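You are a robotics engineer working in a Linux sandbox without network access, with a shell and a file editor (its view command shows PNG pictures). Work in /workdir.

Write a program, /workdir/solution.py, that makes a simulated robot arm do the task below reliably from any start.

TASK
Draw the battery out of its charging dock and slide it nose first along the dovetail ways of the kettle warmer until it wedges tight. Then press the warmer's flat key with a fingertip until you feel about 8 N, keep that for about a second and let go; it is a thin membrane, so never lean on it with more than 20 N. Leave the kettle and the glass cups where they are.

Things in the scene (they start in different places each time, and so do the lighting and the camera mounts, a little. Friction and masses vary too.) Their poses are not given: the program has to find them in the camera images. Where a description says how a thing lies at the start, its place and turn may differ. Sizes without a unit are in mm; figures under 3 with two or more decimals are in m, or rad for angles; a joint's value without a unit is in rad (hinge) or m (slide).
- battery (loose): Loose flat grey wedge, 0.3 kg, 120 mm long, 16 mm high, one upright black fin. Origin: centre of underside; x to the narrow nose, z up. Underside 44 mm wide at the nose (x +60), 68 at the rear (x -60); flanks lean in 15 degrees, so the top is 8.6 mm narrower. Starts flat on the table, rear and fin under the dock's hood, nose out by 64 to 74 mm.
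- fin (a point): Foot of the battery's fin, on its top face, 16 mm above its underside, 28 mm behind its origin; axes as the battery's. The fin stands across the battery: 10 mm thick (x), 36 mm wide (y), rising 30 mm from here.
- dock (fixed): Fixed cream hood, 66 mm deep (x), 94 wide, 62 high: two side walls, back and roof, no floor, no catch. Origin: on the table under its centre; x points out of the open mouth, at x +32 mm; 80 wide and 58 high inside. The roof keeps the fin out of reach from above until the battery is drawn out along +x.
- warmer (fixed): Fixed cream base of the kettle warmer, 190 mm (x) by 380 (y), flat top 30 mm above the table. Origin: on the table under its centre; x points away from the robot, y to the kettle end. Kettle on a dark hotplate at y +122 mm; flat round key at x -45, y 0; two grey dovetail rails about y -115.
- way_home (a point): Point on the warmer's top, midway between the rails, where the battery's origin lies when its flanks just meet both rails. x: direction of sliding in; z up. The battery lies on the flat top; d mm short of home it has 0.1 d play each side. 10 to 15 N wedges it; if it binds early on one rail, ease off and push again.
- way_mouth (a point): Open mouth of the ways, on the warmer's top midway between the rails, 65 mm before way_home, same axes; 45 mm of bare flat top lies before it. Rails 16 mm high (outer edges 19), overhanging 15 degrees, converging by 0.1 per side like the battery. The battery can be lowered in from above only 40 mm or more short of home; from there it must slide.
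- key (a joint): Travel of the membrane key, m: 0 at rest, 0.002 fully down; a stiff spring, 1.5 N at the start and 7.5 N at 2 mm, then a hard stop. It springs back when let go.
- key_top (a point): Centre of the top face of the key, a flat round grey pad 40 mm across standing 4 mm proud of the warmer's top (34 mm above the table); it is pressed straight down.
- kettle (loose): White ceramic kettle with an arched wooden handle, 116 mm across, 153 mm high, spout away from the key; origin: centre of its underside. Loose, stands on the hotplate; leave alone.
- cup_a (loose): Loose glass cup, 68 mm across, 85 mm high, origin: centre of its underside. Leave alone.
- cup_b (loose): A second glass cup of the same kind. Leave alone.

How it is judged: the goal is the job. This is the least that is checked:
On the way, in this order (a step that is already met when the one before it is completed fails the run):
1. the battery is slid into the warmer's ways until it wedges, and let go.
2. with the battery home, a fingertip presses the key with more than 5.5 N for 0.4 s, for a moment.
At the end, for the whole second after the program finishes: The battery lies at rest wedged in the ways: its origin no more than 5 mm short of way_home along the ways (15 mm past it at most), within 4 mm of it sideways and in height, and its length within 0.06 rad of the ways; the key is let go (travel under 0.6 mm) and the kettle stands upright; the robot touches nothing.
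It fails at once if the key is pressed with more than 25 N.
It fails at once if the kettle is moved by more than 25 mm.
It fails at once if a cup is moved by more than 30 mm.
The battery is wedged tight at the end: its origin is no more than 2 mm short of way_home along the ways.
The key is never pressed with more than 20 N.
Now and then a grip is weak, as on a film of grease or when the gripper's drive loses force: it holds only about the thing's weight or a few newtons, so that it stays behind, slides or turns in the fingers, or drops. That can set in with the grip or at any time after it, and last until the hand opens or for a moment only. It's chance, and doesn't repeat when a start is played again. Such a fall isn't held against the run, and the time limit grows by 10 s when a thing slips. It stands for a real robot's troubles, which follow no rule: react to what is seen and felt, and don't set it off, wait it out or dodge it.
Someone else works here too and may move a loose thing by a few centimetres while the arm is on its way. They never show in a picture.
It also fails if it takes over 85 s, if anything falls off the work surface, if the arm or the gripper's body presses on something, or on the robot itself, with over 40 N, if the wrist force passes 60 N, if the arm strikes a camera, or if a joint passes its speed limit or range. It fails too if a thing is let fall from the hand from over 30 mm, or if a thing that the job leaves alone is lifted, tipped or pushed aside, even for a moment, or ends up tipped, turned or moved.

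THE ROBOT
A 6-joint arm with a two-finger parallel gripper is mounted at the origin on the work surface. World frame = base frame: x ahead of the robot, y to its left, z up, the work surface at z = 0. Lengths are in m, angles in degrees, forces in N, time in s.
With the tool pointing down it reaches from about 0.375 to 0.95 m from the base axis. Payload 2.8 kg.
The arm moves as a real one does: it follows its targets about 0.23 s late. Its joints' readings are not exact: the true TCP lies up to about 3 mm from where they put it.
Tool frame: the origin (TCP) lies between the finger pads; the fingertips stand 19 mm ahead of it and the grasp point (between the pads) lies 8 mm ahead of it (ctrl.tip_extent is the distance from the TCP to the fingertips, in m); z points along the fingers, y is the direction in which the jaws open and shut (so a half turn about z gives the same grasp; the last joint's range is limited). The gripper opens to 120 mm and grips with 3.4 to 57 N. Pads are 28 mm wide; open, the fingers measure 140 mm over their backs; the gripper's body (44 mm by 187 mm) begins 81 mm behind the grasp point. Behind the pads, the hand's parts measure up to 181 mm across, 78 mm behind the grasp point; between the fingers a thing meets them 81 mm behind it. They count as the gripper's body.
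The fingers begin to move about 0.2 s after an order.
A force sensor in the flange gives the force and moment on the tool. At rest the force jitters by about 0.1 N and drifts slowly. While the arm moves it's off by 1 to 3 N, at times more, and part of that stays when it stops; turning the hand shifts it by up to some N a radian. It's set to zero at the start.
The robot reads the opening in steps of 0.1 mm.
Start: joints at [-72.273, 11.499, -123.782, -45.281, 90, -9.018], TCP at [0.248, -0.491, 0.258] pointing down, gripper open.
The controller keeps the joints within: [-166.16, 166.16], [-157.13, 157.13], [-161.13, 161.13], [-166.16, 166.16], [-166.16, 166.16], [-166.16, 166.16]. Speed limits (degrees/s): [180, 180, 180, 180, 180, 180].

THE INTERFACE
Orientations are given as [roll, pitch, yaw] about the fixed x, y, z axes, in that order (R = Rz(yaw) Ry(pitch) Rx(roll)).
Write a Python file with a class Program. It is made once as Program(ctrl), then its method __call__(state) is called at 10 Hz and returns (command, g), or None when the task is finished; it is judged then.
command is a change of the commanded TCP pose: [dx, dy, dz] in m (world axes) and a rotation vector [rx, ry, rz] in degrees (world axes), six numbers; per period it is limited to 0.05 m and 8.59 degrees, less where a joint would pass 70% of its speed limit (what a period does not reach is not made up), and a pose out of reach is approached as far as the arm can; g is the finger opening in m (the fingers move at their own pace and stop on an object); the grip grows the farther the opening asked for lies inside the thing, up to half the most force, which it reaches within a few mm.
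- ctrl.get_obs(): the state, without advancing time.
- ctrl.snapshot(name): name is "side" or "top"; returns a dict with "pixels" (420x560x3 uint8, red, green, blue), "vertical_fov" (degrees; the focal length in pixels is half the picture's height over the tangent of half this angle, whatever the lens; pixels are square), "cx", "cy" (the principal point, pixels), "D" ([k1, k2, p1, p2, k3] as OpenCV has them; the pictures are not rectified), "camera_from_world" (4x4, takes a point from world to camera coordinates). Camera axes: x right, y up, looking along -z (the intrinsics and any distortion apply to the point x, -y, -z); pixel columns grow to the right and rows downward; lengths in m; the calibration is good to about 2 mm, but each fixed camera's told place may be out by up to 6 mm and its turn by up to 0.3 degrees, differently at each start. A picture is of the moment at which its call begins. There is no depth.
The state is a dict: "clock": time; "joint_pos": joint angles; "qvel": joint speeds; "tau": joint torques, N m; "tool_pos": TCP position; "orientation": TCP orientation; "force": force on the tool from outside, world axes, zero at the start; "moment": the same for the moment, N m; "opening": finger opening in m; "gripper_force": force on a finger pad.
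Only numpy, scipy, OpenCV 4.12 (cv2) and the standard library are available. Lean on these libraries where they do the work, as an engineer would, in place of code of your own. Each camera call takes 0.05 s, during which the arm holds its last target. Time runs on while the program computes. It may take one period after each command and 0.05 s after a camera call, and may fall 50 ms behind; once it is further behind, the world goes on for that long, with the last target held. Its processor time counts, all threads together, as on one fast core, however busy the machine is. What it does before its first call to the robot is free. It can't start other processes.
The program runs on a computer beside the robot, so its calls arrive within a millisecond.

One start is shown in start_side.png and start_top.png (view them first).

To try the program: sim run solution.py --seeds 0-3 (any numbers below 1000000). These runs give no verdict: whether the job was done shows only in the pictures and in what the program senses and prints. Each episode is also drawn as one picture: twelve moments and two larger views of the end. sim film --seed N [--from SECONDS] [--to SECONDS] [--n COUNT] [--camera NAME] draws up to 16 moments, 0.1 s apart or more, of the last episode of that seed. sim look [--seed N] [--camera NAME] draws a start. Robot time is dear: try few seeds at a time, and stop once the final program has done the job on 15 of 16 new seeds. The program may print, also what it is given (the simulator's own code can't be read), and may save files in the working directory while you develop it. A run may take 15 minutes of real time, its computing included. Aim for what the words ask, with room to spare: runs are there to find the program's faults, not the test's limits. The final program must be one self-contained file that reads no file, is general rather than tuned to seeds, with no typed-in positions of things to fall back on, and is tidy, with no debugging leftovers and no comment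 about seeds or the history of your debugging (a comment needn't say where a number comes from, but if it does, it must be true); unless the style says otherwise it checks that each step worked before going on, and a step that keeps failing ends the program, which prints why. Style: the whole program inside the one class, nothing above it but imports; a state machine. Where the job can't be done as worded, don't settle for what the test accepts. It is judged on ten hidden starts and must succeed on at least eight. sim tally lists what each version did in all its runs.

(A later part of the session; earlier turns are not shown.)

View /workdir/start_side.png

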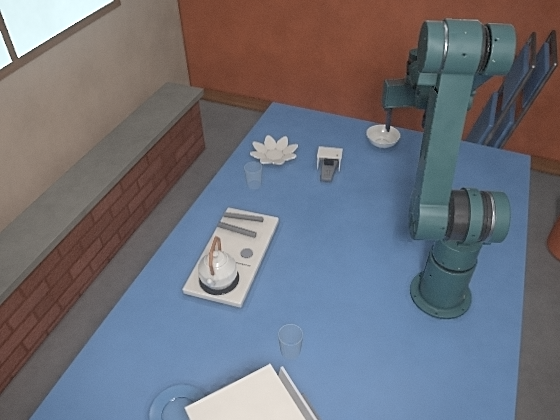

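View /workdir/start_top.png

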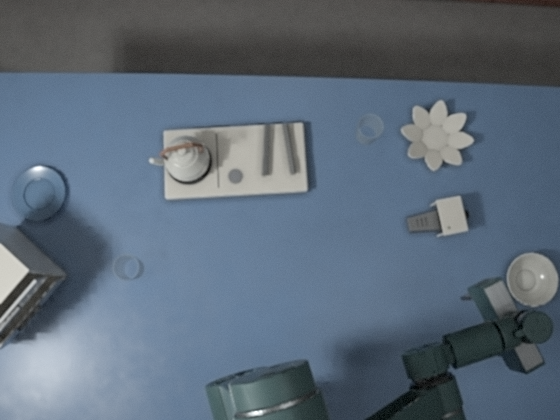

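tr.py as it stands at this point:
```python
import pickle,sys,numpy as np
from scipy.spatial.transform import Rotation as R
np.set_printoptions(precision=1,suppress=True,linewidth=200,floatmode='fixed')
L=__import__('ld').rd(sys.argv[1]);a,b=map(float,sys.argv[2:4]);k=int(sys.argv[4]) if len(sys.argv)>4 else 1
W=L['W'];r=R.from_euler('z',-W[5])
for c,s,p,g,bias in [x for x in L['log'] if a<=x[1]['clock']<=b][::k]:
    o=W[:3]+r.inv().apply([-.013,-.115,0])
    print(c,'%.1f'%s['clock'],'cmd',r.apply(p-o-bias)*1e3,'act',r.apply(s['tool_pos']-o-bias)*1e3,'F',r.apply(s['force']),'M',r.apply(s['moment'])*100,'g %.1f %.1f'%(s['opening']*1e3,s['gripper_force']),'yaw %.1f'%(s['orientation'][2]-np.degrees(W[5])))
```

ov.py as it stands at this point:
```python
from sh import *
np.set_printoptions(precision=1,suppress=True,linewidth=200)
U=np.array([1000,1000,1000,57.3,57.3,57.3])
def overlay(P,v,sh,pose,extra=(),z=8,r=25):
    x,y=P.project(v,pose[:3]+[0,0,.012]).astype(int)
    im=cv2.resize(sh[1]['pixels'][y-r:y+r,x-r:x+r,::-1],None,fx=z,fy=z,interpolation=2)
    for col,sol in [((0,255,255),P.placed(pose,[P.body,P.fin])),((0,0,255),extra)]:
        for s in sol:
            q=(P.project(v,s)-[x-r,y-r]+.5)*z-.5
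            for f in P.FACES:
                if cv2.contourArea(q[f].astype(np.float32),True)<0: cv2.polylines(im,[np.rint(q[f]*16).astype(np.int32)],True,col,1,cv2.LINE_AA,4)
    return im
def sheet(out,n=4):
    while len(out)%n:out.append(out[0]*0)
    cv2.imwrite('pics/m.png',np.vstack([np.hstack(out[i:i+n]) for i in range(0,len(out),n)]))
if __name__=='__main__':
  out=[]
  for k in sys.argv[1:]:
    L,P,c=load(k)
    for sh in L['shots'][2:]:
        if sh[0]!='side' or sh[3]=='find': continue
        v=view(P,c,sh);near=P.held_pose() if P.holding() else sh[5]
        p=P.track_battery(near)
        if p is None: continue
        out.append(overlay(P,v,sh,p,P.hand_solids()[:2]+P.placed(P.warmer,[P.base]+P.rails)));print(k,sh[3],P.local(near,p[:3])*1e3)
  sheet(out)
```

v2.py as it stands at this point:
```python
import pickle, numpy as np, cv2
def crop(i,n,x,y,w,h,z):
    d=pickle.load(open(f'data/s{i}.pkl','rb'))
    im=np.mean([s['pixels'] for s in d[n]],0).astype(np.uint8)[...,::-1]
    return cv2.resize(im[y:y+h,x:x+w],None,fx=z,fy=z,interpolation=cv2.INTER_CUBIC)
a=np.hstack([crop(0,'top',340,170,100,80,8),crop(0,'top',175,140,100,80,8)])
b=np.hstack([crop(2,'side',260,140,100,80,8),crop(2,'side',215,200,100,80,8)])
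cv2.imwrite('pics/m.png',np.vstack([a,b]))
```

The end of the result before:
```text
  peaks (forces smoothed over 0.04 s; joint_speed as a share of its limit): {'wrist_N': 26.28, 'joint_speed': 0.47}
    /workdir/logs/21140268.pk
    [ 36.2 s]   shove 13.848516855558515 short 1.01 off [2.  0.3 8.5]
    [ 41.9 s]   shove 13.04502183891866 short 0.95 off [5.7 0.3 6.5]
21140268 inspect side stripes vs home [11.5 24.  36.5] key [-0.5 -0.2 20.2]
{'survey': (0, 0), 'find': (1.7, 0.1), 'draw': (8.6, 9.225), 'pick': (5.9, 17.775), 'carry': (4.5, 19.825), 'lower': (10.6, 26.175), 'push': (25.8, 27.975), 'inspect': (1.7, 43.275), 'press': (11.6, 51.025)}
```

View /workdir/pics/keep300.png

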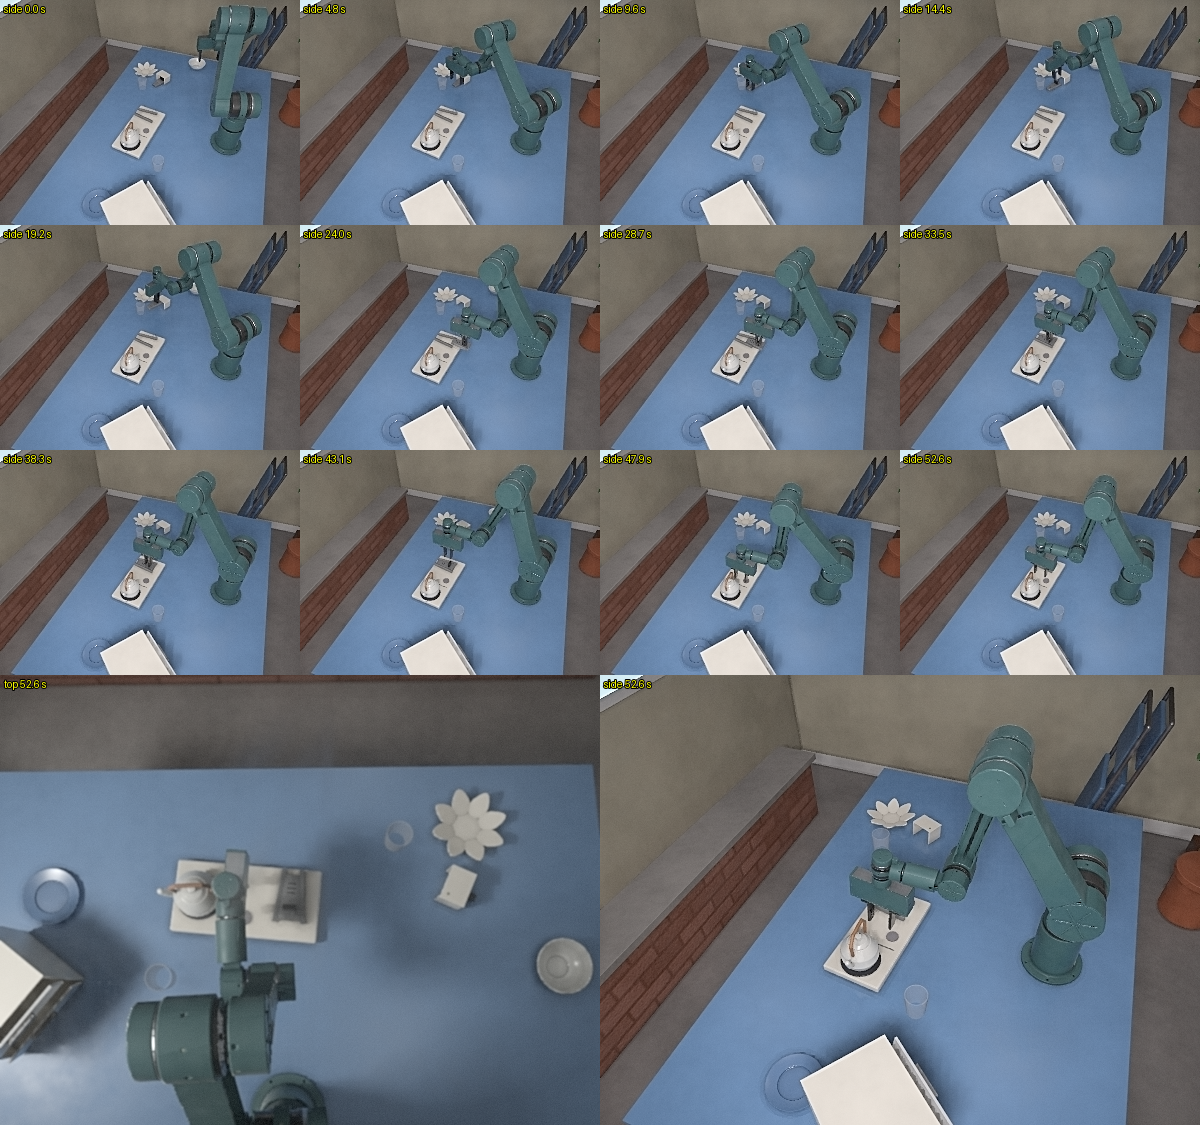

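```bash
cd /workdir; python3 tr.py 21140268 26.4 30.5; python3 tr.py 21140268 30.5 36.2 4; python3 tr.py 21140268 49.5 51.5
```

```text
lower 26.5 cmd [-86.7   0.1  70.5] act [-85.4  -0.1  70.8] F [-0.1 -0.7  1.0] M [-1.4 -3.5 -0.7] g 16.0 0.0 yaw -90.0
lower 26.6 cmd [-86.7   0.1  70.5] act [-85.3  -0.1  70.9] F [-0.4 -0.8  1.0] M [-0.7 -2.4 -0.3] g 16.0 0.0 yaw -90.0
push 26.7 cmd [-86.7   0.1  70.5] act [-85.3  -0.0  70.9] F [-0.6 -0.6  0.6] M [-0.7 -0.7 -0.9] g 16.0 0.0 yaw -90.0
push 26.8 cmd [-86.7   0.1  70.5] act [-85.3  -0.0  70.9] F [-0.8 -0.8  0.5] M [ 0.3 -0.3 -0.9] g 16.0 0.0 yaw -90.0
push 26.9 cmd [-86.7   0.1  70.5] act [-85.3  -0.0  71.0] F [-0.5 -0.4  0.6] M [ 0.2 -0.8 -0.5] g 16.0 0.0 yaw -90.0
push 27.0 cmd [-86.3   0.1  70.5] act [-85.3  -0.0  71.0] F [-0.6 -0.5  0.6] M [ 0.3 -1.0 -0.1] g 16.0 0.0 yaw -90.0
push 27.1 cmd [-85.7   0.1  70.5] act [-85.3  -0.0  71.0] F [-0.6 -0.6  0.6] M [ 0.1 -1.0  0.2] g 16.0 0.0 yaw -90.0
push 27.2 cmd [-84.9   0.1  70.5] act [-85.3  -0.0  71.0] F [-0.7 -0.5  0.7] M [-0.6 -0.9  0.3] g 16.0 0.0 yaw -90.0
push 27.3 cmd [-83.9   0.1  70.4] act [-85.3  -0.0  71.0] F [-0.7 -0.6  0.6] M [-0.6 -0.7 -0.4] g 16.0 0.0 yaw -90.0
push 27.4 cmd [-82.7   0.1  70.4] act [-85.3  -0.0  71.0] F [-0.8 -0.5  0.9] M [-0.9 -1.1 -0.1] g 16.0 0.0 yaw -90.0
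push 27.5 cmd [-81.3   0.1  70.4] act [-85.3   0.3  71.0] F [-1.0 -0.5  0.6] M [ 0.3 -1.2  0.2] g 16.0 0.0 yaw -90.0
push 27.6 cmd [-79.7   0.1  70.4] act [-85.4   0.6  70.2] F [-0.8 -0.1  0.4] M [3.1 1.4 0.2] g 16.0 0.0 yaw -90.0
push 27.7 cmd [-77.9   0.1  70.4] act [-83.7   0.5  70.0] F [-0.5 -0.5  0.6] M [ 0.4 -2.1 -0.8] g 16.0 0.0 yaw -90.0
push 27.8 cmd [-76.4   0.1  70.8] act [-83.5   0.5  69.2] F [-7.6 -0.5  8.5] M [  1.0 149.4   1.5] g 16.0 3.6 yaw -90.0
push 27.9 cmd [-76.3   0.1  71.5] act [-83.4   0.5  68.6] F [-13.5  -1.0  14.5] M [ -3.7 267.4  -0.6] g 16.1 6.5 yaw -90.0
push 28.0 cmd [-76.8   0.1  72.5] act [-83.4   0.5  67.9] F [-17.4  -1.0  19.0] M [ -9.2 357.3  -1.7] g 16.2 8.6 yaw -89.9
push 28.1 cmd [-76.1   0.0  73.0] act [-83.2   0.6  67.5] F [-11.4  -1.9   9.3] M [-20.7 206.0  -1.9] g 16.2 4.6 yaw -90.0
push 28.2 cmd [-73.6   0.0  72.9] act [-79.3   0.6  68.5] F [-2.5 -1.0 -0.8] M [-1.8 23.4 -0.3] g 16.0 0.7 yaw -90.0
push 28.3 cmd [-71.1   0.0  72.7] act [-78.5   0.5  69.7] F [-3.1 -0.6 -1.1] M [-0.5 27.7 -0.3] g 16.0 0.8 yaw -90.0
push 28.4 cmd [-68.6   0.0  72.6] act [-76.4   0.4  71.2] F [-2.3 -0.2 -1.3] M [ 0.4 27.6  0.7] g 16.0 0.7 yaw -90.0
push 28.5 cmd [-66.1   0.1  72.5] act [-74.0   0.1  72.0] F [-2.2 -0.1 -1.2] M [ 2.6 28.3 -0.5] g 16.0 0.7 yaw -90.0
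push 28.6 cmd [-63.6   0.1  72.4] act [-71.4   0.1  72.3] F [-2.2 -0.3 -0.4] M [-2.6 34.3 -0.3] g 16.0 0.8 yaw -90.0
push 28.7 cmd [-61.1   0.1  72.3] act [-68.9   0.2  72.4] F [-2.5 -0.6 -0.2] M [-0.4 28.7  0.1] g 16.0 0.8 yaw -90.0
push 28.8 cmd [-58.6   0.1  72.2] act [-66.4   0.2  72.4] F [-3.3 -0.5 -0.4] M [ 0.5 32.7 -0.2] g 16.0 0.9 yaw -90.0
push 28.9 cmd [-56.1   0.1  72.2] act [-64.0   0.2  72.4] F [-3.4 -1.0  1.3] M [ 0.8 60.1 -0.4] g 16.0 1.5 yaw -90.0
push 29.0 cmd [-53.9   0.1  72.4] act [-61.7   0.2  72.4] F [-6.5 -0.2  4.4] M [  0.7 103.6  -0.6] g 16.0 2.5 yaw -90.0
push 29.1 cmd [-52.0   0.1  72.6] act [-59.3   0.2  72.4] F [-7.5  0.1  5.6] M [ -0.6 131.8  -1.4] g 16.1 3.1 yaw -90.0
push 29.2 cmd [-49.6   0.1  72.8] act [-56.8   0.2  72.4] F [-6.1 -0.2  3.7] M [ -0.9 100.8  -1.0] g 16.1 2.4 yaw -90.0
push 29.3 cmd [-47.1   0.1  72.7] act [-54.2   0.2  72.4] F [-2.9 -0.3 -0.8] M [ 1.1 27.2 -1.2] g 16.0 0.7 yaw -90.0
push 29.4 cmd [-44.6   0.1  72.6] act [-51.8   0.2  72.6] F [-2.9 -0.7 -0.7] M [-0.3 31.8  0.5] g 16.0 0.8 yaw -90.0
push 29.5 cmd [-42.1   0.1  72.5] act [-49.6   0.2  72.7] F [-2.4 -0.8 -0.5] M [-0.1 29.9  0.3] g 16.0 0.8 yaw -90.0
push 29.6 cmd [-39.6   0.1  72.4] act [-47.2   0.2  72.7] F [-2.7 -1.1 -0.6] M [ 1.0 35.7 -1.5] g 16.0 0.9 yaw -90.0
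push 29.7 cmd [-37.1   0.1  72.4] act [-44.9   0.2  72.7] F [-3.3 -0.3  0.9] M [-0.4 57.7 -1.2] g 16.0 1.4 yaw -90.0
push 29.8 cmd [-34.6   0.1  72.2] act [-42.2   0.2  72.7] F [-2.9 -0.7 -0.9] M [ 0.6 31.3 -1.3] g 16.0 0.8 yaw -90.0
push 29.9 cmd [-32.1   0.1  72.1] act [-39.5   0.2  72.8] F [-2.5 -0.5 -0.8] M [ 0.9 30.7 -0.0] g 16.0 0.8 yaw -90.0
push 30.0 cmd [-29.6   0.1  72.0] act [-37.0   0.2  72.9] F [-2.4 -0.6 -1.0] M [-0.1 29.4 -0.8] g 16.0 0.7 yaw -90.0
push 30.1 cmd [-27.1   0.1  71.9] act [-34.4   0.2  73.0] F [-2.8 -0.7 -0.8] M [-0.4 29.3 -1.1] g 16.0 0.7 yaw -90.0
push 30.2 cmd [-24.6   0.1  71.8] act [-31.7   0.2  73.2] F [-2.5 -0.6 -0.8] M [ 0.2 29.4  0.7] g 16.0 0.7 yaw -90.0
push 30.3 cmd [-22.1   0.1  71.6] act [-29.1   0.2  73.4] F [-3.1 -0.8 -1.1] M [ 0.8 28.5 -0.7] g 16.0 0.7 yaw -90.0
push 30.4 cmd [-19.8   0.1  71.5] act [-26.4   0.2  73.6] F [-2.6 -0.9 -0.7] M [ 0.7 30.6 -0.1] g 16.0 0.8 yaw -90.0
push 30.5 cmd [-17.8   0.1  71.5] act [-23.7   0.1  73.9] F [-1.8 -0.4  0.3] M [-0.0 33.1 -1.5] g 16.0 0.8 yaw -90.0
push 30.6 cmd [-17.4   0.1  72.1] act [-22.6   0.1  73.5] F [-12.2  -0.6  12.9] M [ -6.6 240.5  -4.2] g 16.1 5.5 yaw -90.0
push 31.0 cmd [-13.7   0.1  73.7] act [-16.9   0.1  73.1] F [-13.8  -0.1  14.8] M [ -0.6 277.6  -3.9] g 16.1 6.4 yaw -90.0
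push 31.4 cmd [-10.8   0.1  75.1] act [-14.3   0.1  72.4] F [-11.7   0.1  11.0] M [ -1.0 218.1  -9.4] g 16.1 5.2 yaw -90.0
push 31.8 cmd [-8.2  0.1 76.1] act [-12.0   0.3  72.7] F [-2.8 -0.7 -0.9] M [-4.1 30.0 -1.2] g 16.0 0.8 yaw -90.0
push 32.2 cmd [-5.4  0.1 75.6] act [-7.4  0.3 75.8] F [-3.2 -1.0 -1.1] M [-3.5 29.9 -1.2] g 16.0 0.8 yaw -90.0
push 32.6 cmd [-3.7 -0.1 75.0] act [-4.2  0.1 76.6] F [-2.4 -1.2 -1.4] M [-2.8 33.6 -2.4] g 16.0 0.8 yaw -90.0
push 33.0 cmd [-2.2 -0.1 74.9] act [-2.1 -0.0 77.1] F [-7.4 -0.7  6.7] M [ -2.7 126.2  -6.3] g 16.0 2.9 yaw -90.0
push 33.4 cmd [-1.4 -0.1 76.8] act [-2.0 -0.0 76.0] F [-9.8 -0.2 10.1] M [  1.4 187.3 -10.0] g 16.1 4.4 yaw -90.0
push 33.8 cmd [-0.2 -0.0 78.4] act [-2.0 -0.0 75.2] F [-8.2 -0.3  9.3] M [  2.2 145.4  -8.2] g 16.1 3.5 yaw -90.0
push 34.2 cmd [ 1.4 -0.0 78.6] act [-0.3  0.1 76.8] F [-2.2 -1.0 -0.9] M [-3.0 28.4 -2.6] g 16.0 0.8 yaw -90.0
push 34.6 cmd [ 3.0 -0.1 78.2] act [ 1.8  0.3 78.5] F [-3.9 -0.4 -0.5] M [ 7.9 53.2 -3.3] g 16.0 1.3 yaw -90.0
push 35.0 cmd [ 3.7  0.0 79.0] act [ 2.0  0.3 78.4] F [-13.4   0.1   8.8] M [ 15.4 258.4 -16.2] g 16.1 6.1 yaw -90.0
push 35.4 cmd [ 3.9  0.1 80.4] act [ 1.9  0.3 78.4] F [-8.6 -0.5  1.5] M [ 13.1 154.4 -11.5] g 16.1 3.8 yaw -90.0
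push 35.8 cmd [ 5.1  0.1 79.2] act [ 2.0  0.3 78.5] F [-9.6 -1.1 -3.0] M [  9.0 168.5 -11.6] g 16.1 4.2 yaw -90.0
push 36.2 cmd [ 2.0  0.3 78.5] act [ 2.0  0.3 78.5] F [-14.5  -1.1   0.0] M [ -4.7 271.9 -15.7] g 16.1 6.7 yaw -90.0
press 49.5 cmd [  1.0 115.0  52.1] act [  1.4 115.1  52.8] F [-4.0 -1.0  6.9] M [-12.0  86.8   2.1] g 60.0 2.9 yaw -90.0
press 49.6 cmd [  1.0 115.0  52.1] act [  1.4 115.1  52.8] F [-4.0 -1.2  7.1] M [-13.0  89.9   3.0] g 60.0 3.1 yaw -90.0
press 49.7 cmd [  1.0 115.0  52.0] act [  1.4 115.1  52.7] F [-4.2 -1.2  7.3] M [-13.0  94.2   3.0] g 60.0 3.2 yaw -90.0
press 49.8 cmd [  1.0 115.0  51.9] act [  1.4 115.1  52.6] F [-4.3 -1.0  7.7] M [-14.2  97.4   2.6] g 60.0 3.3 yaw -90.0
press 49.9 cmd [  1.0 115.0  51.9] act [  1.4 115.1  52.5] F [-4.5 -1.2  7.7] M [-13.7  99.4   3.2] g 60.0 3.4 yaw -90.0
press 50.0 cmd [  1.0 115.0  51.8] act [  1.4 115.1  52.5] F [-4.6 -1.2  8.1] M [-15.2 101.3   2.7] g 60.0 3.5 yaw -90.0
press 50.1 cmd [  1.0 115.0  51.8] act [  1.4 115.1  52.4] F [-4.6 -1.4  8.0] M [-14.8 103.9   3.3] g 60.0 3.6 yaw -90.0
press 50.2 cmd [  1.0 115.0  51.8] act [  1.4 115.1  52.4] F [-5.0 -1.3  8.7] M [-16.7 114.0   3.2] g 60.0 3.9 yaw -90.0
press 50.3 cmd [  1.0 115.0  51.8] act [  1.4 115.1  52.4] F [-5.4 -1.4  9.3] M [-18.1 121.3   3.2] g 60.0 4.1 yaw -90.0
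press 50.4 cmd [  1.0 115.0  51.8] act [  1.4 115.1  52.4] F [-5.4 -1.5  9.6] M [-19.3 127.3   2.4] g 60.0 4.3 yaw -90.0
press 50.5 cmd [  1.0 115.0  51.8] act [  1.4 115.1  52.4] F [-5.6 -1.4  9.9] M [-19.0 130.5   3.0] g 60.0 4.5 yaw -90.0
press 50.6 cmd [  1.0 115.0  51.8] act [  1.4 115.1  52.4] F [-5.7 -1.5  9.9] M [-18.6 131.0   2.8] g 60.1 4.5 yaw -90.0
press 50.7 cmd [  1.0 115.0  51.8] act [  1.4 115.1  52.4] F [-5.7 -1.7  9.7] M [-19.3 131.2   3.5] g 60.1 4.5 yaw -90.0
press 50.8 cmd [  1.0 115.0  51.8] act [  1.4 115.1  52.4] F [-5.7 -1.5  9.8] M [-19.7 131.4   3.4] g 60.1 4.5 yaw -90.0
press 50.9 cmd [  1.0 115.0  51.8] act [  1.4 115.1  52.4] F [-5.7 -1.4  9.8] M [-19.0 131.6   3.1] g 60.1 4.5 yaw -90.0
press 51.0 cmd [  1.0 115.0  53.4] act [  1.4 115.1  52.4] F [-5.7 -1.5 10.0] M [-19.0 131.4   3.5] g 60.1 4.5 yaw -90.0
press 51.1 cmd [  1.0 115.0  58.0] act [  1.4 115.1  52.4] F [-5.7 -1.5  9.9] M [-19.9 131.5   3.6] g 60.1 4.5 yaw -90.0
press 51.2 cmd [  1.0 115.0  65.1] act [  1.4 115.1  52.4] F [-5.8 -1.3  9.8] M [-19.1 131.9   2.9] g 60.1 4.5 yaw -90.0
press 51.3 cmd [  1.0 115.0  73.7] act [  1.4 115.1  52.7] F [-5.2 -0.9  6.6] M [-15.0 120.4   3.5] g 60.0 3.1 yaw -90.0
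press 51.4 cmd [  1.0 115.0  82.9] act [  2.7 115.2  56.6] F [-0.2 -0.0  0.4] M [-0.1 -1.2 -0.0] g 60.0 0.0 yaw -90.0
```

```bash
cd /workdir; sim run solution.py --seeds 304-307 > f2; grep -v "drawn,\|printed" f2; sim run solution.py --seeds 308-311 > f3; grep -v "drawn,\|printed" f3
```

```text
seed 304: ran (59.84 s, 0.29 s of it while the program computed)
  peaks (forces smoothed over 0.04 s; joint_speed as a share of its limit): {'wrist_N': 19.67, 'joint_speed': 0.54}
    [  9.7 s] the battery slipped or stuck on its way out -> draw
    [ 10.7 s] the battery has moved; following it
    [ 19.8 s] battery drawn out
    [ 34.6 s] battery set down in the ways
    [ 49.8 s] battery wedged with 13.8 N
    [ 50.5 s] battery at home (-0.5 mm along the ways)
    [ 58.5 s] key pressed with 8.0 N and let go; done
seed 305: ran (51.46 s, 0.26 s of it while the program computed)
  peaks (forces smoothed over 0.04 s; joint_speed as a share of its limit): {'wrist_N': 18.06, 'joint_speed': 0.55}
    [ 11.2 s] battery drawn out
    [ 26.1 s] battery set down in the ways
    [ 40.7 s] battery wedged with 14.3 N
    [ 41.6 s] battery at home (+0.4 mm along the ways)
    [ 50.2 s] key pressed with 8.3 N and let go; done
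seed 306: ran (67.0 s, 0.2 s of it while the program computed)
  peaks (forces smoothed over 0.04 s; joint_speed as a share of its limit): {'wrist_N': 16.81, 'joint_speed': 0.49}
    [  4.2 s] the battery has moved; following it
    [  6.8 s] the battery is not where it was -> retreat
    [ 20.6 s] lost sight of the battery -> retreat
    [ 40.2 s] battery set down in the ways
    [ 56.5 s] battery wedged with 13.2 N
    [ 57.2 s] battery at home (-1.0 mm along the ways)
    [ 65.7 s] key pressed with 8.2 N and let go; done
seed 307: ran (51.56 s, 0.16 s of it while the program computed)
  peaks (forces smoothed over 0.04 s; joint_speed as a share of its limit): {'wrist_N': 19.96, 'joint_speed': 0.49}
    [ 10.9 s] battery drawn out
    [ 26.8 s] battery set down in the ways
    [ 41.2 s] battery wedged with 14.3 N
    [ 42.2 s] battery at home (+0.2 mm along the ways)
    [ 50.3 s] key pressed with 8.5 N and let go; done
4 run
seed 308: ran (71.57 s, 0.27 s of it while the program computed)
  peaks (forces smoothed over 0.04 s; joint_speed as a share of its limit): {'wrist_N': 19.85, 'joint_speed': 0.42}
    [ 11.3 s] battery drawn out
    [ 27.5 s] the battery has shifted in the fingers -> put_down
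    [ 34.6 s] the battery has moved; following it
    [ 46.4 s] battery set down in the ways
    [ 61.2 s] battery wedged with 12.6 N
    [ 61.9 s] battery at home (-0.4 mm along the ways)
    [ 70.3 s] key pressed with 8.4 N and let go; done
seed 309: ran (62.62 s, 0.27 s of it while the program computed)
  peaks (forces smoothed over 0.04 s; joint_speed as a share of its limit): {'wrist_N': 21.4, 'joint_speed': 0.43}
    [ 10.8 s] battery drawn out
    [ 18.4 s] the battery slipped out of the fingers -> retreat
    [ 37.6 s] battery set down in the ways
    [ 52.0 s] battery wedged with 13.1 N
    [ 52.9 s] battery at home (-2.5 mm along the ways)
    [ 61.3 s] key pressed with 8.3 N and let go; done
seed 310: ran (50.45 s, 0.15 s of it while the program computed)
  peaks (forces smoothed over 0.04 s; joint_speed as a share of its limit): {'wrist_N': 18.05, 'joint_speed': 0.45}
    [ 10.9 s] battery drawn out
    [ 26.4 s] battery set down in the ways
    [ 40.1 s] battery wedged with 13.8 N
    [ 41.0 s] battery at home (+0.3 mm along the ways)
    [ 49.1 s] key pressed with 8.0 N and let go; done
seed 311: ran (52.06 s, 0.26 s of it while the program computed)
  peaks (forces smoothed over 0.04 s; joint_speed as a share of its limit): {'wrist_N': 22.74, 'joint_speed': 0.48}
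    [ 10.9 s] battery drawn out
    [ 26.9 s] battery set down in the ways
    [ 41.4 s] battery wedged with 14.3 N
    [ 42.3 s] battery at home (-1.2 mm along the ways)
    [ 50.8 s] key pressed with 8.3 N and let go; done
4 run
```

```bash
cd /workdir; sim run solution.py --seeds 312-315 > f4; grep -v "drawn,\|printed" f4; python3 - <<'EOF'
import cv2,numpy as np,glob,os
ims=[]
for s in range(300,316):
    f=sorted(glob.glob(f'pics/film_*_{s}.png'),key=os.path.getmtime)[0];im=cv2.imread(f)[675:,:600]
    c=cv2.resize(im[90:350,110:490],None,fx=1.2,fy=1.2,interpolation=2);cv2.putText(c,str(s),(5,20),0,.7,(0,255,255),2);ims.append(c)
cv2.imwrite('pics/m.png',np.vstack([np.hstack(ims[i:i+4]) for i in range(0,16,4)]))
EOF
sim tally | tail -5
```

View /workdir/pics/m.png

```text
seed 312: ran (53.13 s, 0.12 s of it while the program computed)
  peaks (forces smoothed over 0.04 s; joint_speed as a share of its limit): {'wrist_N': 18.08, 'joint_speed': 0.52}
    [ 10.9 s] battery drawn out
    [ 26.7 s] battery set down in the ways
    [ 42.9 s] battery wedged with 13.2 N
    [ 43.6 s] battery at home (-0.2 mm along the ways)
    [ 51.8 s] key pressed with 8.2 N and let go; done
seed 313: ran (52.17 s, 0.37 s of it while the program computed)
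  peaks (forces smoothed over 0.04 s; joint_speed as a share of its limit): {'wrist_N': 23.96, 'joint_speed': 0.56}
    [ 11.5 s] battery drawn out
    [ 26.8 s] battery set down in the ways
    [ 41.8 s] battery wedged with 14.4 N
    [ 42.6 s] battery at home (+0.5 mm along the ways)
    [ 50.9 s] key pressed with 8.6 N and let go; done
seed 314: ran (51.51 s, 0.31 s of it while the program computed)
  peaks (forces smoothed over 0.04 s; joint_speed as a share of its limit): {'wrist_N': 16.94, 'joint_speed': 0.47}
    [ 10.7 s] battery drawn out
    [ 26.5 s] battery set down in the ways
    [ 41.2 s] battery wedged with 13.6 N
    [ 42.1 s] battery at home (-0.7 mm along the ways)
    [ 50.2 s] key pressed with 8.6 N and let go; done
seed 315: ran (53.17 s, 0.27 s of it while the program computed)
  peaks (forces smoothed over 0.04 s; joint_speed as a share of its limit): {'wrist_N': 15.94, 'joint_speed': 0.48}
    [ 11.0 s] battery drawn out
    [ 27.4 s] battery set down in the ways
    [ 42.9 s] battery wedged with 13.4 N
    [ 43.6 s] battery at home (-1.0 mm along the ways)
    [ 51.9 s] key pressed with 8.4 N and let go; done
4 run
version 17, dev.py: 4 runs, on seeds 207-210; peak wrist force 43 N, highest fall 25 mm, largest shift of a thing to be left alone 0 mm
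version 18, dev.py: 1 runs, on seeds 207; peak wrist force 18 N, highest fall 0 mm, largest shift of a thing to be left alone 0 mm
version 19, devH.py: 1 runs, on seeds 7; peak wrist force 20 N, highest fall 0 mm, largest shift of a thing to be left alone 0 mm
version 20, solution.py as it stands: 16 runs, on seeds 300-315; peak wrist force 26 N, highest fall 0 mm, largest shift of a thing to be left alone 15 mm
version 21, dev.py: 1 runs, on seeds 300; peak wrist force 26 N, highest fall 0 mm, largest shift of a thing to be left alone 15 mm
```

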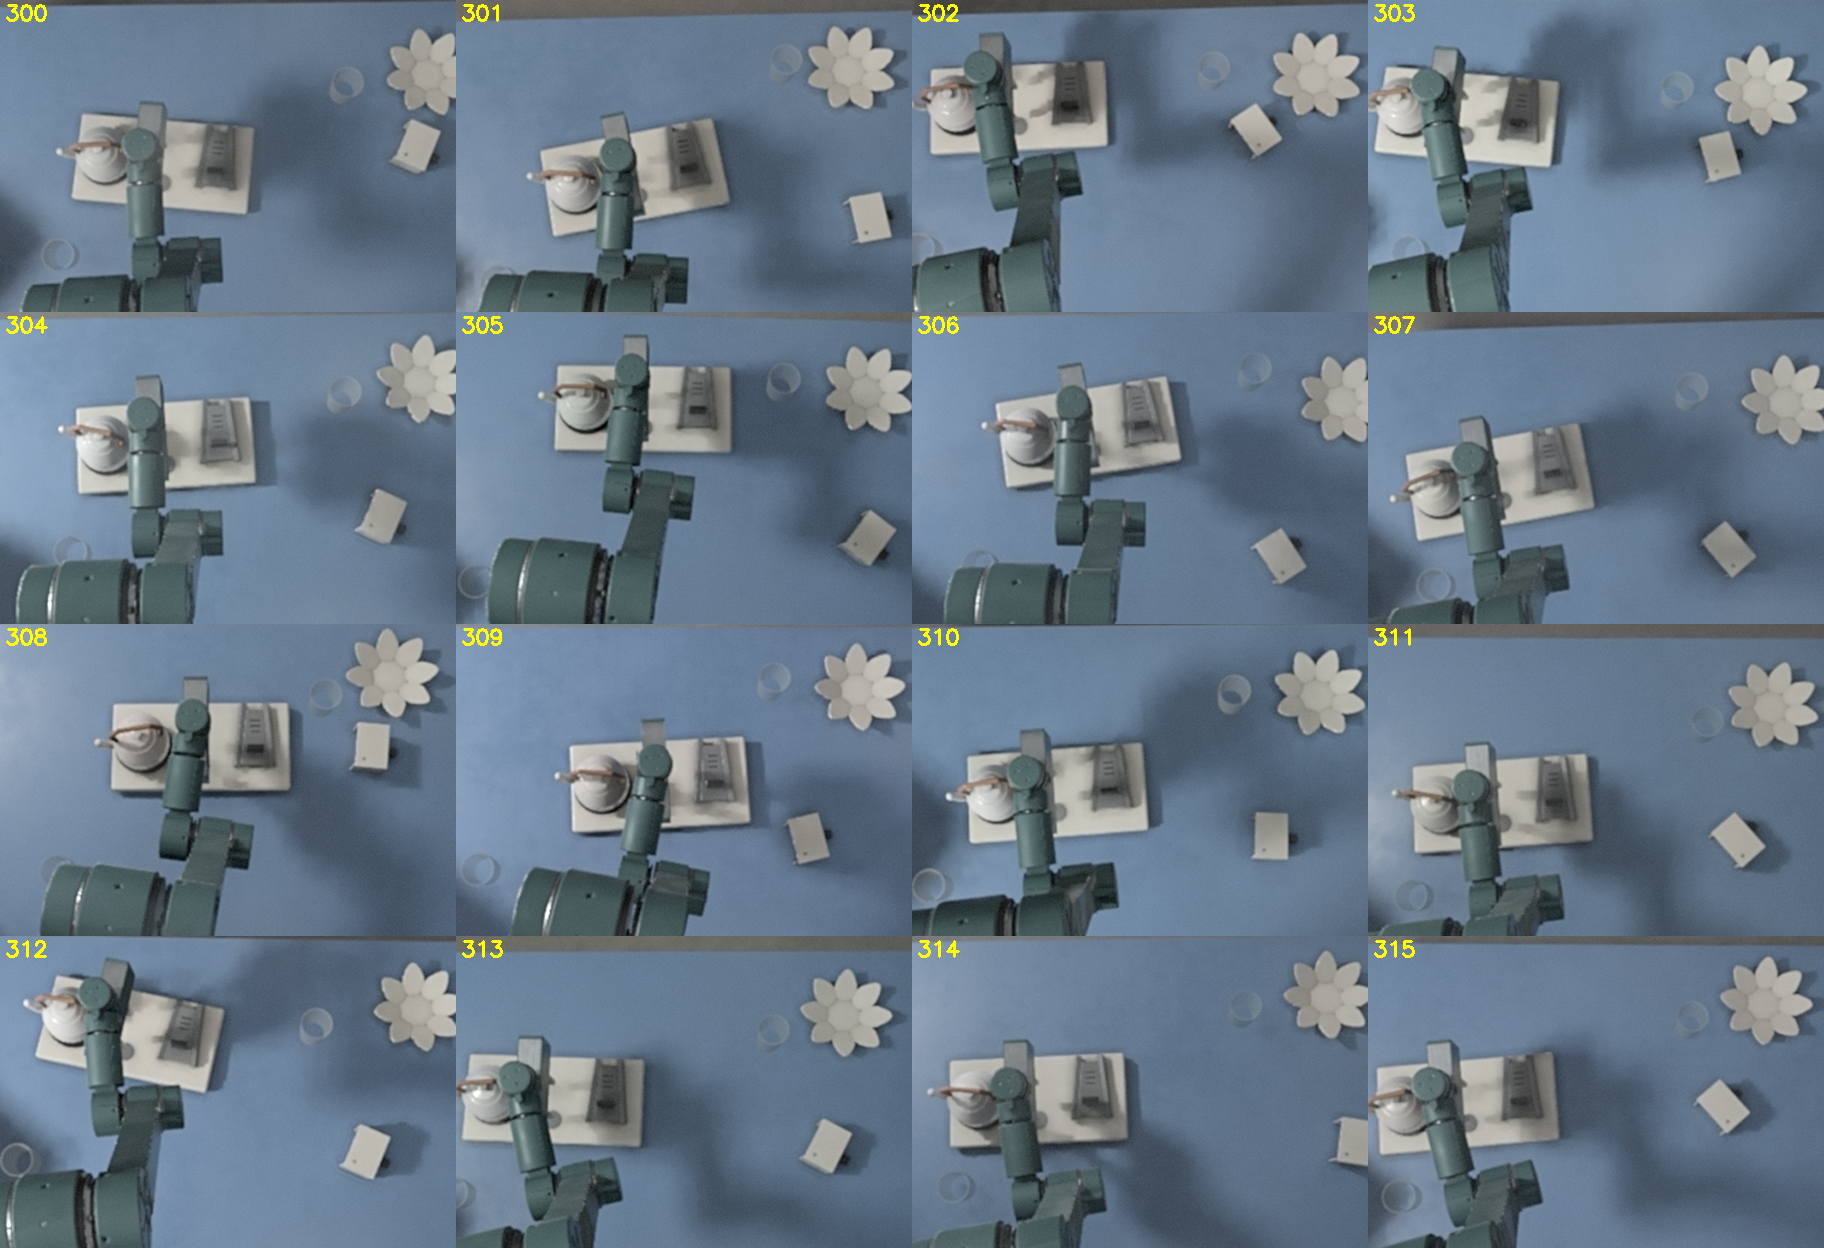

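```bash
cd /workdir; cat > cs.py <<'EOF'
from ov import *
k=sys.argv[1];L,P,c=load(k);out=[]
for sh in L['shots']:
    v=view(P,c,sh);x,y=P.project(v,np.array([.72,-.28,.04])).astype(int);r=50 if sh[0]=='side' else 70
    im=cv2.resize(sh[1]['pixels'][y-r:y+r,x-r:x+r,::-1],(450,450),interpolation=2);cv2.putText(im,'%s %.1f'%(sh[3],sh[2]['clock']),(5,20),0,.7,(0,255,255),2);out.append(im)
sheet(out)
for c,s,p,g,b in L['log'][::2]:
    if 4<s['clock']<23: print(c,'%.1f'%s['clock'],np.array(s['tool_pos'])*1e3,'yaw %.0f'%s['orientation'][2],np.array(s['force']),np.array(s['moment'])*100,'%.0f'%(s['opening']*1e3))
EOF
python3 cs.py 21140268; cat o1 | head -20
```

View /workdir/pics/m.png

```text
draw 4.2 [ 588.7 -368.6   54.5] yaw -115 [-0.8 -0.   0.8] [-0.8 -2.3 -1. ] 88
draw 4.4 [ 588.7 -368.5   54.1] yaw -115 [-0.8 -0.1  1.1] [-1.  -2.7  0.2] 88
draw 4.6 [ 588.4 -368.3   52.3] yaw -115 [-0.8 -0.   1. ] [-1.  -2.7  0.6] 88
draw 4.8 [ 587.9 -368.    49.3] yaw -115 [-0.5 -0.3  1.3] [-0.8 -3.5 -1.8] 88
draw 5.0 [ 587.5 -367.6   46.1] yaw -115 [-0.8 -0.2  1.7] [-1.  -3.5  0.2] 88
draw 5.2 [ 588.4 -368.3   44.1] yaw -115 [-1.1 -0.7  1.2] [-1.3 -3.9 -0.7] 88
draw 5.4 [ 588.2 -369.2   41.4] yaw -115 [-1.2 -0.5  1.1] [-0.2 -2.9 -1. ] 88
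draw 5.6 [ 588.3 -369.3   38.6] yaw -115 [-0.9 -0.1  0.7] [-0.8 -2.3 -0.1] 88
draw 5.8 [ 588.4 -369.3   35.8] yaw -115 [-0.8 -0.2  1. ] [-1.  -3.5 -0.6] 88
draw 6.0 [ 588.4 -369.3   33. ] yaw -115 [-0.6 -0.5  1.4] [-0.7 -3.2 -0.8] 88
draw 6.2 [ 588.4 -369.3   30.1] yaw -115 [-1.1 -0.9  1.5] [-0.3 -3.1 -2. ] 88
draw 6.4 [ 588.4 -369.3   27.3] yaw -115 [-1.1 -0.4  0.5] [-1.1 -2.7 -0.6] 88
draw 6.6 [ 588.3 -369.3   24.8] yaw -115 [-1.2 -0.4  0.7] [-0.1 -2.8 -1.1] 88
draw 6.8 [ 588.4 -369.3   24.3] yaw -115 [-1.1 -0.5  1. ] [-0.1 -2.3 -1.5] 88
draw 7.0 [ 588.4 -369.3   24.2] yaw -115 [-1.1 -0.7  0.7] [ 0.5 -2.3 -2. ] 70
draw 7.2 [ 588.2 -369.2   24. ] yaw -115 [-1.  -0.1 -0.4] [ 3.1  9.8 -0.9] 46
draw 7.4 [ 588.2 -369.2   24. ] yaw -115 [-1.  -0.5 -0.5] [ 0.8  4.7 -0.4] 46
draw 7.6 [ 588.2 -369.2   23.9] yaw -115 [-0.9 -0.4 -0.6] [0.8 5.4 0.2] 46
draw 7.8 [ 588.2 -369.3   24. ] yaw -115 [-0.9 -0.8 -0.9] [-5.7 -1.7  2.5] 46
draw 8.0 [ 591.4 -364.7   24.2] yaw -115 [-1.7 -1.2 -1.9] [-0.7  5.6 -1.1] 46
draw 8.2 [ 595.9 -355.9   24. ] yaw -115 [-2.  -1.2  0.3] [-3.4 10.1  0.1] 46
draw 8.4 [ 599.8 -346.6   23.9] yaw -115 [-1.6 -2.6  5.5] [-40.3  37.6   2.5] 46
draw 8.6 [ 604.3 -336.6   23.9] yaw -115 [-2.2 -3.3  7. ] [-48.2  41.    3.8] 46
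draw 8.8 [ 608.6 -326.8   23.9] yaw -115 [-1.9 -2.7  6.8] [-48.7  42.8   3.4] 46
draw 9.0 [ 612.2 -318.7   23.9] yaw -115 [-2.4 -3.2  6.5] [-48.4  43.9   2.8] 46
draw 9.2 [ 614.5 -313.4   23.9] yaw -115 [-2.2 -3.2  7.7] [-52.4  46.3   2.8] 46
draw 9.4 [ 615.5 -311.1   23.9] yaw -115 [-2.3 -3.5  6.9] [-52.   47.1   2.4] 46
draw 9.6 [ 615.7 -310.6   23.9] yaw -115 [-2.5 -3.6  6.8] [-53.   46.6   2.3] 46
draw 9.8 [ 615.8 -310.5   23.9] yaw -115 [-2.5 -3.5  6.9] [-53.3  47.6   2.6] 46
draw 10.0 [ 614.8 -307.7   21.7] yaw -115 [-1.5 -0.5  0.1] [ 3.7  4.4 -1.8] 63
draw 10.2 [ 615.3 -308.    23. ] yaw -115 [-1.5 -1.3  0.6] [-1.2  1.8 -2.9] 72
draw 10.4 [ 615.7 -308.3   24. ] yaw -115 [-1.4 -0.7  0.2] [-0.9  3.6 -2.1] 72
draw 10.6 [ 616.2 -308.6   26.1] yaw -115 [-1.1 -0.4  0.2] [-3.6 -0.5 -0.5] 72
draw 10.8 [ 615.7 -308.5   40.6] yaw -115 [-1.2 -0.5 -0.4] [-2.3  0.8 -0.7] 72
pick 11.0 [ 616.5 -309.1   66.9] yaw -115 [-1.4 -0.1  0.3] [-0.5  1.3 -0.6] 72
pick 11.3 [ 615.4 -308.4   82.8] yaw -115 [-1.  -0.1 -0.1] [-0.9 -0.7  0. ] 72
pick 11.5 [ 615.7 -308.6   94.1] yaw -115 [-1.8 -0.7  0.1] [-0.2  0.  -1.6] 51
pick 11.7 [ 615.4 -308.5   98.9] yaw -113 [-1.5 -0.4  0.1] [-0.6 -0.3 -0.7] 50
pick 11.9 [ 614.1 -310.8   99.6] yaw -108 [-0.5 -0.2 -0.6] [-0.4 -1.  -0.9] 50
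pick 12.1 [ 610.9 -316.7   99.6] yaw -99 [-0.2 -0.1  0.4] [-0.  -1.6  0.5] 50
pick 12.3 [ 606.4 -324.9   99.5] yaw -86 [-0.7 -0.2  1.2] [-0.8 -0.7 -0.3] 50
pick 12.5 [ 601.1 -334.3   99.3] yaw -72 [ 0.7 -1.   1.5] [-0.6 -0.1 -0.9] 50
pick 12.7 [ 595.5 -343.5   99. ] yaw -57 [-0.1 -0.2  1.8] [ 0.1 -0.5 -0.3] 50
pick 12.9 [ 590.3 -351.7   98.7] yaw -44 [-0.8 -0.1  0.2] [-1.9  1.3 -1.9] 50
pick 13.1 [ 586.7 -358.1   98.8] yaw -34 [ 0.2 -0.4  0.3] [-1.4  0.5 -0.8] 50
pick 13.3 [ 585.1 -361.9   99.2] yaw -28 [0.9 0.1 0.7] [-1.2  1.4 -2.1] 50
pick 13.5 [ 586.  -365.5  101.2] yaw -27 [ 0.9 -0.2  0.5] [-3.1 -0.2 -1.2] 50
pick 13.7 [ 586.4 -367.4  102.2] yaw -26 [0.5 0.7 0.3] [-2.2  1.1 -0.5] 50
pick 13.9 [ 586.  -367.6  100.6] yaw -26 [0.5 0.5 0.8] [-0.8  0.9 -0.6] 50
pick 14.1 [ 586.1 -367.8  100.1] yaw -26 [0.8 0.6 1.2] [-0.8  1.3 -2. ] 50
pick 14.3 [ 585.2 -367.    92.3] yaw -26 [ 0.5 -0.5  0.9] [ 1.1  1.8 -2.8] 50
pick 14.5 [ 585.1 -367.    76.5] yaw -26 [1.6 0.  0.8] [ 1.7  0.1 -2.1] 50
pick 14.7 [ 586.  -367.5   71.3] yaw -26 [0.5 0.6 0.6] [-0.7  0.6 -1.2] 50
pick 14.9 [ 586.2 -367.7   70.6] yaw -26 [ 0.9 -0.   0.9] [-0.   0.9 -1.9] 50
pick 15.2 [ 586.3 -367.8   69.9] yaw -26 [ 0.6 -0.1  1. ] [ 0.6  0.3 -1.6] 50
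pick 15.4 [ 586.  -367.4   67.2] yaw -26 [0.6 0.3 1. ] [-0.1  2.7 -2.2] 50
pick 15.6 [ 586.4 -367.7   64.7] yaw -26 [ 0.8 -0.6  0.5] [ 0.1  1.2 -2.5] 50
pick 15.8 [ 586.3 -367.6   61.8] yaw -26 [0.8 0.1 1.3] [ 1.5  0.6 -1.8] 50
pick 16.0 [ 586.3 -367.6   59. ] yaw -26 [1.1 0.  1.8] [ 1.8  0.6 -2.2] 50
pick 16.2 [ 586.3 -367.6   56.1] yaw -26 [0.7 0.1 1.2] [ 0.7  0.3 -1.9] 50
pick 16.4 [ 586.3 -367.6   53.3] yaw -26 [0.9 0.  1.7] [ 1.3  0.1 -2.3] 50
pick 16.6 [ 586.3 -367.6   50.4] yaw -26 [ 1.  -1.   1.1] [ 0.7  1.1 -2.5] 50
pick 16.8 [ 586.3 -367.6   47.6] yaw -26 [ 1.  -0.4  1. ] [ 0.5  0.6 -2.4] 50
pick 17.0 [ 586.3 -367.6   44.7] yaw -26 [0.7 0.  1.4] [ 1.4  0.8 -1.9] 50
pick 17.2 [ 586.3 -367.6   41.8] yaw -26 [ 0.6 -0.3  1. ] [-0.  -0.3 -0.7] 50
pick 17.4 [ 586.3 -367.6   40.5] yaw -26 [ 1.2 -0.1  1. ] [-1.   1.1 -3. ] 50
pick 17.6 [ 586.3 -367.6   40.3] yaw -26 [0.9 0.1 0.9] [-0.1  0.6 -1.9] 50
pick 17.8 [ 586.3 -367.6   40.3] yaw -26 [-2.6 -3.9  3.6] [-23.3  29.5   0.3] 10
pick 18.0 [ 586.2 -367.8   40.2] yaw -26 [ 0.9 -0.5  1. ] [ 19.7 -13.2  -2.3] 10
pick 18.2 [ 586.2 -367.8   40.2] yaw -26 [ 0.7 -0.8  0.9] [14.4 -8.9 -1.7] 10
pick 18.4 [ 585.1 -367.2   42.2] yaw -26 [-0.4 -0.1 -5.2] [-3.1 21.1 -1.8] 10
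pick 18.6 [ 588.1 -369.5   71.5] yaw -26 [ 0.4 -0.2 -3.7] [-11.3   7.2  -2.3] 10
carry 18.8 [ 587.5 -368.9   95.8] yaw -26 [ 1.  -0.4 -2.5] [-7.4  2.1 -2.3] 10
carry 19.0 [ 582.8 -365.2  102.1] yaw -27 [ 1.5 -1.1 -2.7] [-11.8  -2.3  -3.9] 10
carry 19.2 [ 567.8 -352.9  101.6] yaw -31 [ 1.4 -1.2 -2.9] [-16.8   3.3  -3.3] 10
carry 19.4 [ 546.2 -328.4  102.2] yaw -39 [ 1.2 -0.6 -3. ] [-9.7  2.8 -3.1] 10
carry 19.6 [ 516.8 -294.3  102.7] yaw -49 [-1.4  0.7 -3. ] [-6.   3.8 -2. ] 10
carry 19.8 [ 482.7 -254.9  103. ] yaw -60 [-1.  -1.5 -4.1] [-3.3  7.  -2.2] 10
carry 20.0 [ 448.1 -215.   103.2] yaw -72 [ 0.3 -1.6 -3. ] [-0.2  9.  -1.7] 10
carry 20.2 [ 417.1 -179.5  103.4] yaw -82 [-1.9 -0.6 -3.2] [ 3.4 10.7 -2.1] 10
carry 20.4 [ 393.5 -152.6  103.7] yaw -90 [-1.7  0.7 -2.2] [ 6.1 11.2 -2.1] 10
carry 20.6 [ 380.2 -137.6  104. ] yaw -94 [-1.  -0.8 -2.7] [ 7.2 11.6 -2.7] 10
carry 20.8 [ 377.2 -132.5  105.4] yaw -95 [-0.7 -1.1 -2.7] [ 6.6  5.8 -1.9] 10
carry 21.0 [ 376.5 -131.   105.8] yaw -96 [-0.1 -1.2 -2.9] [ 4.4  7.9 -3.1] 10
carry 21.2 [ 376.  -130.2  105.1] yaw -96 [-0.3 -0.6 -2.7] [ 2.3  8.9 -1.9] 10
carry 21.4 [ 375.6 -129.9  104.4] yaw -96 [-0.6 -0.5 -3.1] [ 2.2  7.  -0.6] 10
carry 21.7 [ 375.4 -129.7  104.2] yaw -96 [-0.3 -0.6 -2.8] [-1.8  8.1  0.9] 10
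carry 21.9 [ 376.6 -122.8  104.2] yaw -96 [-0.7 -1.4 -3.2] [-8.5  8.9 -2.4] 10
carry 22.1 [380.8 -95.5 104.1] yaw -96 [ 0.1 -0.5 -3. ] [-3.8  8.1 -2.3] 10
carry 22.3 [387.1 -54.4 104.1] yaw -96 [-0.5 -0.8 -2.2] [ 4.7  6.  -1.3] 10
carry 22.5 [390.6 -16.5 104.1] yaw -96 [-0.4  0.3 -3.4] [12.6  4.8 -1.5] 10
carry 22.7 [392.2   1.4 103.8] yaw -96 [-1.1 -1.1 -3. ] [ 7.7  8.3 -2.3] 10
carry 22.9 [393.9   4.7 103.7] yaw -96 [-0.9 -1.3 -2.9] [ 4.   6.  -2.2] 10
seed 300: ran (53.73 s, 0.12 s of it while the program computed)
  peaks (forces smoothed over 0.04 s; joint_speed as a share of its limit): {'wrist_N': 26.28, 'joint_speed': 0.47}
  printed:
    /workdir/logs/21140268.pk
    [  0.4 s]   find [ 574.3 -399.3    0.     0.     0.    65.4] sc 0.57 W [527.8 101.2  -5.6] D [ 556.5 -443.3   66. ]
    [  2.7 s]   draw track [-1.7  1.5  0.   0.   0.   1.7] sc 0.47 bias [0. 0. 0.]
    [  4.3 s]   draw track [-3.   2.8  0.   0.   0.   1.1] sc 0.41 bias [0. 0. 0.]
    [ 11.0 s]   draw track [-4.4 -1.9  0.   0.   0.  -1.7] sc 0.69 bias [0. 0. 0.]
    [ 11.0 s] battery drawn out
    [ 14.0 s]   pick track [ 0.5  0.9  0.   0.   0.  -1.7] sc 0.87 bias [-2.7  1.3  0. ]
    [ 14.9 s]   pick track [-0.   0.7  0.   0.   0.  -1.9] sc 0.84 bias [-2.7  1.3  0. ]
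    [ 18.1 s]   pick track [-4.6  0.9  0.   0.   0.1  0. ] sc 0.61 bias [-2.7  1.3  0. ]
    [ 21.5 s]   carry track [-2.4 -1.8  0.   0.   0.1  0. ] sc 0.65 bias [0.1 5.1 0. ]
    [ 26.7 s] battery set down in the ways
    [ 36.2 s]   shove 13.848516855558515 short 1.01 off [2.  0.3 8.5]
    [ 41.9 s]   shove 13.04502183891866 short 0.95 off [5.7 0.3 6.5]
    [ 43.1 s] battery wedged with 13.0 N
    [ 44.0 s]   inspect track [0. 0. 0. 0. 0. 0.] sc 0.63 bias [2.5 6.5 0. ]
    [ 44.0 s] battery at home (-0.9 mm along the ways)
    [ 52.4 s] key pressed with 8.5 N and let go; done
```

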